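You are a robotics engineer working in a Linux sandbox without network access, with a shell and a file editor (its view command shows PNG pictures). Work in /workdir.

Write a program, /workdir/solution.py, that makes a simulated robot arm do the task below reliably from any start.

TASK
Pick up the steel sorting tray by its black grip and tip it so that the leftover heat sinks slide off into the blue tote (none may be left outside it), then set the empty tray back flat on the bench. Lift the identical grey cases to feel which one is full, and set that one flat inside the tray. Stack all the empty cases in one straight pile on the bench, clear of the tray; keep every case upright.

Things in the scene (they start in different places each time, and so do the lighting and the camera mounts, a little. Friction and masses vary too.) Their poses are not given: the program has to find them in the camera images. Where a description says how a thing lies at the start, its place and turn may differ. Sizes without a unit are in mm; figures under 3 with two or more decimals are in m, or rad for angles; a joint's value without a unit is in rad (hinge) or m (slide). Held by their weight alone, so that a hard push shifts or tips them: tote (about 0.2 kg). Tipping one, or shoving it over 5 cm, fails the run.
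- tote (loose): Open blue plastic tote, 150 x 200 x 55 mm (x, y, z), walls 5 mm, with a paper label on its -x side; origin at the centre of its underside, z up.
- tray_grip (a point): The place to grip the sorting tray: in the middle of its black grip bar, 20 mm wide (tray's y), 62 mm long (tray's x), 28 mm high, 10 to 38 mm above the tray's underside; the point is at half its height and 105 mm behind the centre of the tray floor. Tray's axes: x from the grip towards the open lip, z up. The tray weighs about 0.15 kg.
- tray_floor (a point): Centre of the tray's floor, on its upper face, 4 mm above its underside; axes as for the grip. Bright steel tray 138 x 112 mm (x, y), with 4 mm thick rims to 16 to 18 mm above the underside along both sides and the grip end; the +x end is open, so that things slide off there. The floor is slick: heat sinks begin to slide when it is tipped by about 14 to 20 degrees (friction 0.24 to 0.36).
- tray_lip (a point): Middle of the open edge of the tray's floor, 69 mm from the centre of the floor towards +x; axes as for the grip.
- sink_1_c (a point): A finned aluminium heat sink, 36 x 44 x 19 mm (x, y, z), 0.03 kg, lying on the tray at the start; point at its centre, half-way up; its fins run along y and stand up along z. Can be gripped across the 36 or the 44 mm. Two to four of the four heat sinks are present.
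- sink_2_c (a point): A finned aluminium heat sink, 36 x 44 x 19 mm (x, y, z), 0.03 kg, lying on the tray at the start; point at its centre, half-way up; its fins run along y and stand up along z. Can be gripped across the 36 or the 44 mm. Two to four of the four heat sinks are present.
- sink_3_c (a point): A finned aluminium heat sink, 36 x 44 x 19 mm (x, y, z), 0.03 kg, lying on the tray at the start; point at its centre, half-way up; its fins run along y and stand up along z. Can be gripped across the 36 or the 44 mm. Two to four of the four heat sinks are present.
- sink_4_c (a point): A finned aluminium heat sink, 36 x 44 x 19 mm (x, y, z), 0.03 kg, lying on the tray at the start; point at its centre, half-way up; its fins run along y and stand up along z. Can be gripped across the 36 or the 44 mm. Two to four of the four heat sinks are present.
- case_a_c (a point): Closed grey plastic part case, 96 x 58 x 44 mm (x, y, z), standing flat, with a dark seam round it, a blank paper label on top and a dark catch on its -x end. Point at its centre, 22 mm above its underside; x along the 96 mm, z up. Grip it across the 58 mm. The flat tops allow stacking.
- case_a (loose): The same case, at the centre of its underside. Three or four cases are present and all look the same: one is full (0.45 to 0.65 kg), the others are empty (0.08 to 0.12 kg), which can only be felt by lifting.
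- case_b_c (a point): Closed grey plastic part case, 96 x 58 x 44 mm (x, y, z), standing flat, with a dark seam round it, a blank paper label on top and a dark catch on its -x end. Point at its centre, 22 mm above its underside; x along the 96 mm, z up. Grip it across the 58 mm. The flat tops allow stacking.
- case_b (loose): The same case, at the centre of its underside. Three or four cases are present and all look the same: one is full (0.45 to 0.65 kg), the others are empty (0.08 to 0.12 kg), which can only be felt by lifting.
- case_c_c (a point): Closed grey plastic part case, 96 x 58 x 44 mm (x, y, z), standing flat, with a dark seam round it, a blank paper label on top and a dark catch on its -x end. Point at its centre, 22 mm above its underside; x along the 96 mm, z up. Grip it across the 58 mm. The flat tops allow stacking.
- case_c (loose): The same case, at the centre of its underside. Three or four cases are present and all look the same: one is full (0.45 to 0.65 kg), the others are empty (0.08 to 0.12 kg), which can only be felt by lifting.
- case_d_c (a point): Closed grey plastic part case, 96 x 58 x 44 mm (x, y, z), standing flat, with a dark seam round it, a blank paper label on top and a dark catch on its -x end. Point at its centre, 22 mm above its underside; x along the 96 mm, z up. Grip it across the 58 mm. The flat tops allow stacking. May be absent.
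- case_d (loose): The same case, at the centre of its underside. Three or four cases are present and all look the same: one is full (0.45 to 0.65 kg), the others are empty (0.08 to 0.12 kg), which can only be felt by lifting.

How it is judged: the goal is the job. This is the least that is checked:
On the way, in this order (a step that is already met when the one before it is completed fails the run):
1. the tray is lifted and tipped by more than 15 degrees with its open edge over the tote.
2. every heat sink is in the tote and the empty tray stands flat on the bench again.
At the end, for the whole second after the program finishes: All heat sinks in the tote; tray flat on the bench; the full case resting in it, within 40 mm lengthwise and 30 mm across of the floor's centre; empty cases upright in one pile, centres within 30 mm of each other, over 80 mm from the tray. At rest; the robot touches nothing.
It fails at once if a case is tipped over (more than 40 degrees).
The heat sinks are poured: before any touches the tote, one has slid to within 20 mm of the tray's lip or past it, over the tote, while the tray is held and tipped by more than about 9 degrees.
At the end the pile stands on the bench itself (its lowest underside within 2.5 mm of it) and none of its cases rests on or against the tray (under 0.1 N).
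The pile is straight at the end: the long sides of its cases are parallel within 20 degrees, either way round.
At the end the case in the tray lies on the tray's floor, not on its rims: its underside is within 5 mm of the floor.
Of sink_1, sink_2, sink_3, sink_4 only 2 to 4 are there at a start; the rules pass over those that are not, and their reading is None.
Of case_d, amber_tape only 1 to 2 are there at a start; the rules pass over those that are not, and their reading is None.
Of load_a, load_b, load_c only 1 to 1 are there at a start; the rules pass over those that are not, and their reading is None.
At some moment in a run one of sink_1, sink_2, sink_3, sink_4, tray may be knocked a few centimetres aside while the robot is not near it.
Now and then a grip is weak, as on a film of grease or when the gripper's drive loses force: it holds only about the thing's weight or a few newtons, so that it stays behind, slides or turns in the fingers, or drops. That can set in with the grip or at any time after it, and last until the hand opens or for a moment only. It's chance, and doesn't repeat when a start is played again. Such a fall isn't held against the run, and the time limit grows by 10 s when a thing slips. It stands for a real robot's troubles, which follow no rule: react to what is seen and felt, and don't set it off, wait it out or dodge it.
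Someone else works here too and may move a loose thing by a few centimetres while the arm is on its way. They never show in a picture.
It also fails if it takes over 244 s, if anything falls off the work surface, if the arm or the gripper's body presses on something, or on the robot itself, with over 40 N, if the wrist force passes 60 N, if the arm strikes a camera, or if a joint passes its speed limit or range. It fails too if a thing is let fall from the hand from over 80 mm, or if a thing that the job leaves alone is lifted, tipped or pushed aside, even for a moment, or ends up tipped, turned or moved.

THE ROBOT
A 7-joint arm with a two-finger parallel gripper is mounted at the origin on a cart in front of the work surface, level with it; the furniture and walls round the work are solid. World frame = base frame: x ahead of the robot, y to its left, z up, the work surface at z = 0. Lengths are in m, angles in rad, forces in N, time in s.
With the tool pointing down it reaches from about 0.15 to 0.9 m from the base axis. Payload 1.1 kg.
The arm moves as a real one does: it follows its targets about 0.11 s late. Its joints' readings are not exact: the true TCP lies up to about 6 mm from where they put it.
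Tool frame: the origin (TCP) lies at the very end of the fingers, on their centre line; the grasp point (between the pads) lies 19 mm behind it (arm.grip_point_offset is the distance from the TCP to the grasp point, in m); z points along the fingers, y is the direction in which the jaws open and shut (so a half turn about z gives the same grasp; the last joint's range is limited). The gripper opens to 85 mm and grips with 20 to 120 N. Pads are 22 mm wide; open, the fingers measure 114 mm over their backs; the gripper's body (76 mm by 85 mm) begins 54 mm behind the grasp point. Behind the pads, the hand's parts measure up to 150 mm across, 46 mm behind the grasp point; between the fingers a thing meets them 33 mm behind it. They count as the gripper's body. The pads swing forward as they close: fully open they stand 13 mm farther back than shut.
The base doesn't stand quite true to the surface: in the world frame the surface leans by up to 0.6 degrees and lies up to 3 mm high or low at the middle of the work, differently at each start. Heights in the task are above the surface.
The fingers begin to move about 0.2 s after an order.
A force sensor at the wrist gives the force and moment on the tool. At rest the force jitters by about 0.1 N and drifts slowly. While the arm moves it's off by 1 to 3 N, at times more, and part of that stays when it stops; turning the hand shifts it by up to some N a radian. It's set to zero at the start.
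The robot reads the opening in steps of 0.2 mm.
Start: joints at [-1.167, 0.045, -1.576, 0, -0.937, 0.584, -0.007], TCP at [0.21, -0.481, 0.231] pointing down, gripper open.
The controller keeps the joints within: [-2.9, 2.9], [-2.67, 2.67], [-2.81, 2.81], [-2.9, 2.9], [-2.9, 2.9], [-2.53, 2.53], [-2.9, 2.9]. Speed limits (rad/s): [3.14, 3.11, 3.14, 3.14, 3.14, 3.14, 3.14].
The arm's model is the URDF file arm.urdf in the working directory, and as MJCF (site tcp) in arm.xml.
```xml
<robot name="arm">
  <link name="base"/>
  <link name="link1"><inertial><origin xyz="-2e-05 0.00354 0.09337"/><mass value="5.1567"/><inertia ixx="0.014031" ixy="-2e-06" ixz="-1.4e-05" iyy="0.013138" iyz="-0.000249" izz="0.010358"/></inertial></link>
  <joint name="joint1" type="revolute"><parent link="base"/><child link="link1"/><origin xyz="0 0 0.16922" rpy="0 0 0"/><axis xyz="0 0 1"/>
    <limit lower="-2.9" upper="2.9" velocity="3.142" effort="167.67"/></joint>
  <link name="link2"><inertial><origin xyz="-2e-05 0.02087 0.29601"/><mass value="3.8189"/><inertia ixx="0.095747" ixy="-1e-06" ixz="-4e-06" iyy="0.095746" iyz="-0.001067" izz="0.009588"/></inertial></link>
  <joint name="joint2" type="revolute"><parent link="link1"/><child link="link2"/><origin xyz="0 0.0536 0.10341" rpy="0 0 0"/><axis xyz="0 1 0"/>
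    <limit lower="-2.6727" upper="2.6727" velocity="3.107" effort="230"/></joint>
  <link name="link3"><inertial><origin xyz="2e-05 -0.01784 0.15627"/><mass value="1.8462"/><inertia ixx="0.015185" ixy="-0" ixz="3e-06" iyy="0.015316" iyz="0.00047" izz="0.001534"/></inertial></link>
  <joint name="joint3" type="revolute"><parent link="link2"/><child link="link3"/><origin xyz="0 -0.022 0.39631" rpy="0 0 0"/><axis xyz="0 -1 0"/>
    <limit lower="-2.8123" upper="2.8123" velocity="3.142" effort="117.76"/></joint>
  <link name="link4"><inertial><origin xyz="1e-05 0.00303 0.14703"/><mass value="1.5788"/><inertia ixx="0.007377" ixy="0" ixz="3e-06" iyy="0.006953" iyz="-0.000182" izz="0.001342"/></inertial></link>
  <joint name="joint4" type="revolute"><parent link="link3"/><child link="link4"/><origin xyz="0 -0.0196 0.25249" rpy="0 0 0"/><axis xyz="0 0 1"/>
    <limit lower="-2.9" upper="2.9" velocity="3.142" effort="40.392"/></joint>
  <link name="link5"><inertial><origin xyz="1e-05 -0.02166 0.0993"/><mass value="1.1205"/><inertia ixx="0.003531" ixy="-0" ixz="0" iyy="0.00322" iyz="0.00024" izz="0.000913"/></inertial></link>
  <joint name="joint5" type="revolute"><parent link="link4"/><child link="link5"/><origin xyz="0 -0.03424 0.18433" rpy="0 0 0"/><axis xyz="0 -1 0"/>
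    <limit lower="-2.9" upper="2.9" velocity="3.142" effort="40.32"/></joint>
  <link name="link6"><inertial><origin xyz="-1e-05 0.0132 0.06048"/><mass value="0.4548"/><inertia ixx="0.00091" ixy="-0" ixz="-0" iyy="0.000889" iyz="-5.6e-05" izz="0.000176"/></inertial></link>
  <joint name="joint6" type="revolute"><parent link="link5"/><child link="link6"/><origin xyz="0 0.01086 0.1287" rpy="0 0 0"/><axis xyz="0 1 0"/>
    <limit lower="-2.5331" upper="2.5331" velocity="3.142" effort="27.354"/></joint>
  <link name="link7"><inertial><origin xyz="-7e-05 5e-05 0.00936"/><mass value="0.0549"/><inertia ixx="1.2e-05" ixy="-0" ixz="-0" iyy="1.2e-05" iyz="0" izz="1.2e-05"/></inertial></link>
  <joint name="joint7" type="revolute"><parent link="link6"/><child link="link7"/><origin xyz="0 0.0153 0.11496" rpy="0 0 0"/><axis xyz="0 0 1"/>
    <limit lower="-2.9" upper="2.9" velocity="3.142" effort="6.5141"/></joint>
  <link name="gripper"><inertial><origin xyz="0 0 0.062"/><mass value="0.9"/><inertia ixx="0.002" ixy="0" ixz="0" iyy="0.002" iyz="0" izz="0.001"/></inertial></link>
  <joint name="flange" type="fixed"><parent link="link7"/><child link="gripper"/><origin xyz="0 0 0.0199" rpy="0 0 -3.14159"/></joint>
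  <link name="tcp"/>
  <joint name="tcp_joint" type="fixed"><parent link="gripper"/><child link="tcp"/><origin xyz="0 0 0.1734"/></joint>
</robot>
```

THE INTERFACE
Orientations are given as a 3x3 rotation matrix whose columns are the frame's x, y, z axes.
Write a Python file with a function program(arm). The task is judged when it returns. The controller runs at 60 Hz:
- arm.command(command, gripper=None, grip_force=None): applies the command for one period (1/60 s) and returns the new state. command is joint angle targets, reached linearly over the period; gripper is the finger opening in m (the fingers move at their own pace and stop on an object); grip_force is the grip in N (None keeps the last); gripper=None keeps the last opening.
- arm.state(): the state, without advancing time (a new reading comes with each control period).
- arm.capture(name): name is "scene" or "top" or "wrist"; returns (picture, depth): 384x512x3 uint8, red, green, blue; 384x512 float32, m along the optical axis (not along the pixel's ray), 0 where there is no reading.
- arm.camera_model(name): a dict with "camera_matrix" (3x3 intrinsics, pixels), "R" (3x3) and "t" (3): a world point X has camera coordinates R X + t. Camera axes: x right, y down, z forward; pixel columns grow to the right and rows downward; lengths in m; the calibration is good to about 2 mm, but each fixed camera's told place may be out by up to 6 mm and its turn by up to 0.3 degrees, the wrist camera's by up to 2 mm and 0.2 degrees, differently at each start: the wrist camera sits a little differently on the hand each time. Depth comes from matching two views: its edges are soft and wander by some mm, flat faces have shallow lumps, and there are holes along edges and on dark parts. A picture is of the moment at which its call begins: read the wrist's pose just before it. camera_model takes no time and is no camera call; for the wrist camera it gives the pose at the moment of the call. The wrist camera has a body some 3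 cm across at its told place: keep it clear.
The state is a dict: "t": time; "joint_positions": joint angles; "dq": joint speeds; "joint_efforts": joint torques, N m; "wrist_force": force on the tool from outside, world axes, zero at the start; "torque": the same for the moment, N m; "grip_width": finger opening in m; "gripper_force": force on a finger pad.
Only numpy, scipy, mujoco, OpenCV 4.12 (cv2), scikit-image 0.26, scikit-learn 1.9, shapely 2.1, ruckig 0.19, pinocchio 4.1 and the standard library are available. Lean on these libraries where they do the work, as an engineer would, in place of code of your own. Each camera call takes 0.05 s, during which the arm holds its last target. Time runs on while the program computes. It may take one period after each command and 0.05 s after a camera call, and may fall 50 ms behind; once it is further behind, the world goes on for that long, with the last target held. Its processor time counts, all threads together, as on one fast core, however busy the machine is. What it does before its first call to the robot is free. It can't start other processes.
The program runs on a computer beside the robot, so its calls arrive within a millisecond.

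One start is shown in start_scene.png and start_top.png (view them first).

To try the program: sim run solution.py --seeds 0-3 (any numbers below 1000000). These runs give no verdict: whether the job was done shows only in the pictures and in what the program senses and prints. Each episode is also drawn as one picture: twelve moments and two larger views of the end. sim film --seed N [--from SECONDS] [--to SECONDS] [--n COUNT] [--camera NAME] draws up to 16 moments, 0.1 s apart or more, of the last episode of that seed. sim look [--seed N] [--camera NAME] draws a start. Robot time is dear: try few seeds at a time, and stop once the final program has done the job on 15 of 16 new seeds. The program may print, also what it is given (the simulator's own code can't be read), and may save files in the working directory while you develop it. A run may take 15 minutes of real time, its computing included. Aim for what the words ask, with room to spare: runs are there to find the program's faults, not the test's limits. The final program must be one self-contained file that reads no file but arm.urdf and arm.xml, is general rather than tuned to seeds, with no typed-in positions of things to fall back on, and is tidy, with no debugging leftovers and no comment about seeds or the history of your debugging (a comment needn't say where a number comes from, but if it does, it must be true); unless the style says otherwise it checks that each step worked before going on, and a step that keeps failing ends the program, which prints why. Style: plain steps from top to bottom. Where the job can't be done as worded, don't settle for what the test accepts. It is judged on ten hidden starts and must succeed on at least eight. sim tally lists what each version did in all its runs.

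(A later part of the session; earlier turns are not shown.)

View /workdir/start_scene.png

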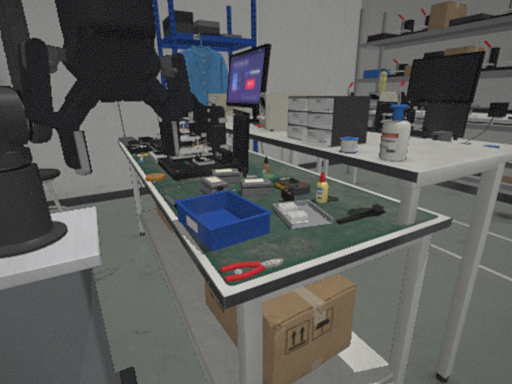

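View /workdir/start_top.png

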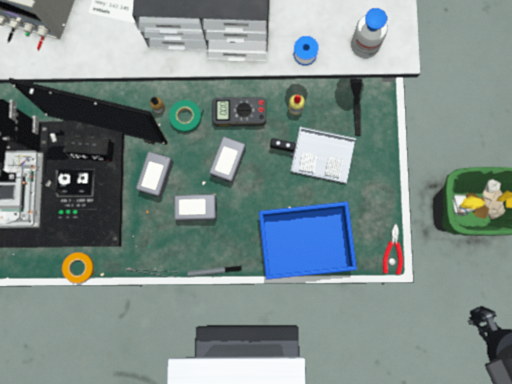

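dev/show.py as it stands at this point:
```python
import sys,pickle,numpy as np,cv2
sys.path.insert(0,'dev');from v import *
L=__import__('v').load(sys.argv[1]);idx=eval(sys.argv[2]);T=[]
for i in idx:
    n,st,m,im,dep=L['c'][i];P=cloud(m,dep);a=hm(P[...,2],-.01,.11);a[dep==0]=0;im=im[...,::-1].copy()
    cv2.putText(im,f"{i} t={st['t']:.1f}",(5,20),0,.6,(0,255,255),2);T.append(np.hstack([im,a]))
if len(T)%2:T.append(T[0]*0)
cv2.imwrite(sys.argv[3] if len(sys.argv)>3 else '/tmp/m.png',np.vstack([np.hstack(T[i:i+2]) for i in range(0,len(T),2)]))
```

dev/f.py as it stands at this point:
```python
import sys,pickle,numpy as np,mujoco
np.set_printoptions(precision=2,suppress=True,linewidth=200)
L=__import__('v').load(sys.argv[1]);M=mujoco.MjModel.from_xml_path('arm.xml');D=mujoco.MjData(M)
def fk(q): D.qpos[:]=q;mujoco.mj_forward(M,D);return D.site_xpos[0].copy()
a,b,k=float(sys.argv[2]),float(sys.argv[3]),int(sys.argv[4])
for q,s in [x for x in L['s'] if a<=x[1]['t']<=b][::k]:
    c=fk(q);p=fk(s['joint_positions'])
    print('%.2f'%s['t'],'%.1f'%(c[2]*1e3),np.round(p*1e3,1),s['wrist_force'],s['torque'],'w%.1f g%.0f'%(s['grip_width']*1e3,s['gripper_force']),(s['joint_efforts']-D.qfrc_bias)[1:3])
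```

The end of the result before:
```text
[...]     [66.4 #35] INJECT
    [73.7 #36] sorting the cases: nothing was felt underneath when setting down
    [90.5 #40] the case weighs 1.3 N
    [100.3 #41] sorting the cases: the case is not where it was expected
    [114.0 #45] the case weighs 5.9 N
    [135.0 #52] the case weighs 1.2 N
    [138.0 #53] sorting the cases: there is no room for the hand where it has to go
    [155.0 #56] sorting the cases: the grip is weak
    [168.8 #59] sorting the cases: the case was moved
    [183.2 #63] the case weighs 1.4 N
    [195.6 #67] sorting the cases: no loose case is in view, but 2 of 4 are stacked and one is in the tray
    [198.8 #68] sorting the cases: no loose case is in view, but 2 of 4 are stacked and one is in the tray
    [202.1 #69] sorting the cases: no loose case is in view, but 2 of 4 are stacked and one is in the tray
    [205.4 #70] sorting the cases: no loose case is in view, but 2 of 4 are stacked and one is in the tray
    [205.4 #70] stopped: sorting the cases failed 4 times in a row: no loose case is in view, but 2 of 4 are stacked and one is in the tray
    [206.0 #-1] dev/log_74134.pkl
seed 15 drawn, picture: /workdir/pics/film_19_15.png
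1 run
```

```bash
cd /workdir; python3 dev/show.py dev/log_74134.pkl "[36,37,38,41,42,53,58,59,64,67]"; python3 dev/show.py dev/log_5130.pkl "[13,14,15,16,19,22]" /tmp/n.png;  python3 dev/show.py dev/log_2468.pkl "[3,12,13,14,36,68]" /tmp/e.png; python3 dev/f.py dev/log_2468.pkl 7 9 12;python3 dev/f.py dev/log_2468.pkl 24 42 30; python3 dev/f.py dev/log_2468.pkl 83.5 86 12; python3 dev/f.py dev/log_74134.pkl 153.5 155.4 10
```

View /tmp/m.png

View /tmp/n.png

View /tmp/e.png

```text
7.00 8.3 [654.  -55.2   8.2] [0.08 0.69 4.4 ] [-0.01 -0.01 -0.04] w19.7 g24 [ 7.95 -4.47]
7.20 8.3 [654.  -55.2   8.2] [0.14 0.57 4.44] [-0.05 -0.02 -0.05] w19.7 g24 [ 7.38 -4.37]
7.40 8.5 [654.  -55.1   8.2] [-0.43  1.64  7.4 ] [ 0.06  0.11 -0.04] w19.2 g52 [ 6.47 -4.26]
7.60 9.1 [654.  -55.1   8.3] [-0.92  2.59 11.1 ] [ 0.18  0.26 -0.04] w18.5 g91 [ 3.63 -4.05]
7.80 9.7 [654.1 -55.1   8.3] [-1.02  2.86 11.67] [ 0.2   0.28 -0.04] w18.3 g97 [ 0.93 -3.83]
8.00 10.6 [654.1 -55.1   8.3] [-0.93  2.89 11.64] [ 0.2   0.28 -0.04] w18.3 g97 [-1.84 -3.6 ]
8.20 21.5 [652.4 -55.   10.7] [ 0.46 -0.65 -2.93] [-0.03 -0.11  0.02] w18.3 g97 [-19.96   0.85]
8.40 26.3 [651.8 -55.   22.6] [-0.18  0.76 -2.58] [ 0.14 -0.06 -0.01] w17.8 g100 [-7.16  6.63]
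8.60 26.3 [653.  -55.1  25.2] [ 0.24  0.36 -2.65] [ 0.14 -0.07  0.01] w17.8 g100 [-11.87   6.84]
8.85 26.3 [653.7 -55.1  25.8] [ 0.4   0.16 -2.59] [ 0.14 -0.06 -0.02] w17.8 g100 [-13.16   6.83]
24.00 84.5 [648.5 -54.3  85.3] [ 1.81 -0.23 -2.39] [ 0.14 -0.11  0.  ] w18.3 g98 [-23.45 -10.  ]
24.50 84.5 [609.1 -51.   85.2] [ 0.26 -0.24 -2.76] [ 0.16 -0.03 -0.03] w18.3 g98 [-8.88 -3.51]
25.05 84.4 [596.8 -50.2  83.6] [ 0.56  0.37 -0.01] [-0.01 -0.02 -0.01] w20.2 g0 [-18.29  -8.47]
25.55 84.2 [563.1 -48.4  84.6] [ 0.44  0.03 -0.24] [-0.01  0.   -0.01] w20.2 g0 [-5.07 -4.31]
26.17 113.6 [560.2 -49.6  99.1] [ 1.09  0.91 -1.54] [-0.01  0.02 -0.01] w20.2 g0 [-13.74   7.67]
26.67 160.4 [562.6 -52.8 158.3] [ 0.95 -0.11  0.05] [-0.01  0.01 -0.01] w20.2 g0 [-4.77  3.33]
27.32 160.5 [562.1 -52.5 160.8] [ 0.28  0.23 -0.18] [-0.01  0.01 -0.  ] w20.2 g0 [-3.5   3.79]
27.82 159.6 [562.1 -52.4 160.8] [ 0.4   0.06 -0.03] [-0.    0.01 -0.01] w20.2 g0 [1.12 2.49]
28.32 152.1 [562.5 -52.5 154.6] [ 0.4  -0.13 -0.01] [-0.    0.01 -0.01] w20.2 g0 [10.67 -5.27]
28.82 144.6 [562.  -52.4 146. ] [ 0.06  0.35 -0.03] [-0.01  0.01 -0.01] w20.2 g0 [11.07 -5.46]
29.32 137.1 [562.1 -52.4 138.5] [ 0.27 -0.13 -0.32] [-0.01  0.01 -0.01] w20.2 g0 [11.07 -5.48]
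29.82 129.6 [562.1 -52.4 131. ] [0.24 0.14 0.12] [-0.    0.01 -0.01] w20.2 g0 [11.08 -5.47]
30.32 122.1 [562.1 -52.4 123.5] [ 0.5   0.19 -0.12] [-0.01  0.   -0.  ] w20.2 g0 [11.08 -5.47]
30.82 114.6 [562.1 -52.4 116. ] [ 0.51 -0.17 -0.35] [-0.    0.01 -0.01] w20.2 g0 [11.09 -5.46]
31.32 107.1 [562.1 -52.4 108.5] [0.29 0.42 0.28] [-0.01  0.   -0.  ] w20.2 g0 [11.09 -5.45]
31.82 99.6 [562.1 -52.4 101. ] [ 0.21 -0.04 -0.42] [-0.01  0.01 -0.01] w20.2 g0 [11.11 -5.44]
32.33 92.1 [562.1 -52.4  93.5] [ 0.64  0.18 -0.13] [-0.    0.01 -0.01] w20.2 g0 [11.11 -5.43]
32.83 84.6 [562.1 -52.4  86. ] [0.29 0.25 0.12] [-0.01 -0.   -0.01] w20.2 g0 [11.1  -5.42]
33.33 77.1 [562.1 -52.4  78.5] [-0.19  0.27 -0.01] [-0.   -0.   -0.01] w20.2 g0 [11.12 -5.41]
33.83 69.6 [562.1 -52.4  71. ] [-0.02  0.24  0.19] [-0.    0.   -0.01] w20.2 g0 [11.12 -5.4 ]
34.33 62.1 [562.1 -52.4  63.5] [ 0.11 -0.27  0.25] [-0.01  0.    0.  ] w20.2 g0 [11.12 -5.39]
34.83 54.6 [562.1 -52.4  56. ] [ 0.16 -0.13 -0.2 ] [-0.01  0.01 -0.  ] w20.2 g0 [11.13 -5.38]
35.33 47.1 [562.1 -52.4  48.5] [ 0.29 -0.2   0.36] [-0.    0.01  0.  ] w20.2 g0 [11.14 -5.38]
35.83 39.6 [562.1 -52.4  41. ] [0.35 0.35 0.21] [ 0.    0.   -0.01] w20.2 g0 [11.14 -5.36]
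36.33 32.1 [562.1 -52.4  33.5] [0.23 0.58 0.25] [-0.01  0.01 -0.01] w20.2 g0 [11.14 -5.35]
36.83 24.6 [562.1 -52.4  26. ] [ 0.26  0.3  -0.11] [ 0.    0.01 -0.01] w20.2 g0 [11.15 -5.34]
37.33 17.1 [562.1 -52.4  18.5] [-0.04  0.25 -0.04] [-0.01  0.   -0.  ] w20.2 g0 [11.15 -5.32]
37.83 13.2 [562.3 -52.4  13. ] [-1.04  1.4   9.39] [ 0.16  0.29 -0.02] w20.2 g4 [ 9.26 -5.33]
38.33 13.2 [562.4 -52.5  12.8] [ 0.08  0.24 -0.21] [-0.01  0.01 -0.  ] w38.1 g0 [ 6.62 -4.7 ]
38.83 35.1 [559.1 -52.1  24. ] [ 0.7  -0.65  0.17] [-0.01  0.01 -0.01] w38.1 g0 [-12.11   7.18]
39.33 63.2 [562.7 -52.5  63.1] [0.71 0.11 0.06] [-0.01  0.   -0.01] w38.1 g0 [-5.61  4.37]
39.88 73.2 [562.6 -52.5  73. ] [-0.22  0.51  0.13] [-0.01 -0.01 -0.  ] w38.1 g0 [-6.55  4.48]
40.38 86.3 [539.  -61.9  81.3] [ 2.53  0.44 -0.19] [ 0.01 -0.03 -0.01] w38.1 g0 [-27.52 -10.17]
40.88 130.1 [ 397.7 -116.7  123.4] [ 0.63 -0.59  0.98] [ 0.01  0.01 -0.  ] w38.1 g0 [-16.01  -6.43]
41.38 167.0 [ 256.1 -171.4  164.8] [ 0.08 -0.97 -0.67] [-0.02  0.06 -0.  ] w38.1 g0 [ 2.35 -4.09]
83.50 8.4 [439.3 152.    7.7] [-0.24  0.06 -0.5 ] [0.19 0.11 0.02] w57.8 g23 [ 3.13 -4.3 ]
83.70 8.4 [439.3 152.    7.7] [-0.61  0.07  0.57] [0.18 0.16 0.  ] w57.6 g27 [-0.14 -3.93]
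83.90 8.4 [439.3 152.    7.7] [-0.27 -0.02  0.68] [0.18 0.16 0.  ] w57.6 g27 [-3.73 -3.55]
84.10 8.4 [439.3 152.    7.7] [-0.38 -0.26  0.63] [0.18 0.16 0.01] w57.6 g27 [-7.34 -3.17]
84.30 8.4 [439.3 152.    7.7] [ 0.14  0.02 -0.01] [0.21 0.03 0.  ] w57.6 g27 [-10.95  -2.8 ]
84.50 14.8 [438.6 151.8   9.4] [ 1.17 -0.45 -1.61] [ 0.01 -0.07 -0.  ] w57.6 g25 [-17.87  -0.29]
84.70 26.2 [437.1 151.3  19.7] [ 0.89 -0.65 -1.55] [-0.08 -0.04  0.01] w57.6 g17 [-10.6   7.3]
84.90 27.9 [438.6 151.8  27.5] [-0.53  0.55 -2.01] [ 0.11  0.12 -0.  ] w57.3 g25 [-8.37  6.12]
85.10 27.9 [438.9 151.9  27.9] [-0.68 -0.18 -1.92] [-0.01  0.14 -0.  ] w57.3 g25 [-5.95  7.02]
85.30 27.9 [439.3 152.   28.1] [-0.58 -0.35 -1.88] [-0.02  0.14  0.  ] w57.3 g25 [-3.73  6.95]
85.50 27.9 [439.4 152.1  28.2] [-0.5  -0.46 -2.03] [-0.02  0.14  0.01] w57.3 g25 [-1.56  6.96]
85.75 27.9 [439.5 152.1  28.3] [-0.46 -0.4  -1.76] [-0.02  0.15  0.01] w57.3 g25 [1.14 6.98]
85.95 27.9 [439.5 152.1  28.3] [-0.64 -0.29 -1.82] [-0.02  0.14  0.01] w57.3 g25 [3.3 7. ]
153.51 6.4 [563.4 164.    6.9] [ 0.2  -0.06  0.23] [-0.02  0.01  0.01] w80.0 g0 [ 8.13 -5.03]
153.68 6.4 [563.4 164.2   6.2] [ 0.23 -0.19  0.35] [-0.01  0.02  0.01] w80.0 g0 [ 9.12 -4.99]
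153.84 6.4 [563.4 164.2   6.2] [ 0.4  -0.15  0.17] [-0.    0.02  0.01] w74.3 g0 [ 8.26 -4.83]
154.01 6.5 [563.6 164.2   6.3] [ 0.78 -0.18 10.47] [-0.12 -0.12  0.02] w57.8 g25 [ 7.4 -4.7]
154.18 7.0 [563.5 164.2   6.2] [0.69 0.13 2.03] [-0.03 -0.04  0.02] w57.8 g24 [ 4.65 -4.52]
154.34 7.0 [563.5 164.2   6.2] [ 0.18 -0.01 -0.17] [-0.02  0.03  0.  ] w58.0 g5 [ 2.33 -4.22]
154.51 7.0 [563.5 164.2   6.2] [0.31 0.03 0.01] [-0.01  0.02  0.01] w58.0 g5 [-0.16 -3.92]
154.68 7.0 [563.5 164.2   6.2] [ 0.21 -0.1  -0.13] [-0.02  0.02  0.  ] w58.0 g5 [-2.69 -3.62]
154.84 7.0 [563.5 164.2   6.2] [0.53 0.22 0.12] [-0.03 -0.    0.01] w58.0 g5 [-5.24 -3.33]
155.01 7.0 [563.2 164.1   6.2] [0.39 0.14 0.12] [-0.02 -0.01  0.01] w58.0 g5 [-7.77 -3.03]
155.18 7.0 [563.2 164.1   6.2] [0.43 0.06 0.03] [-0.02 -0.01  0.01] w58.0 g5 [-10.31  -2.74]
155.34 7.0 [563.1 164.1   6.2] [ 0.47 -0.06 -0.25] [-0.02  0.    0.01] w58.0 g5 [-12.11  -2.45]
```

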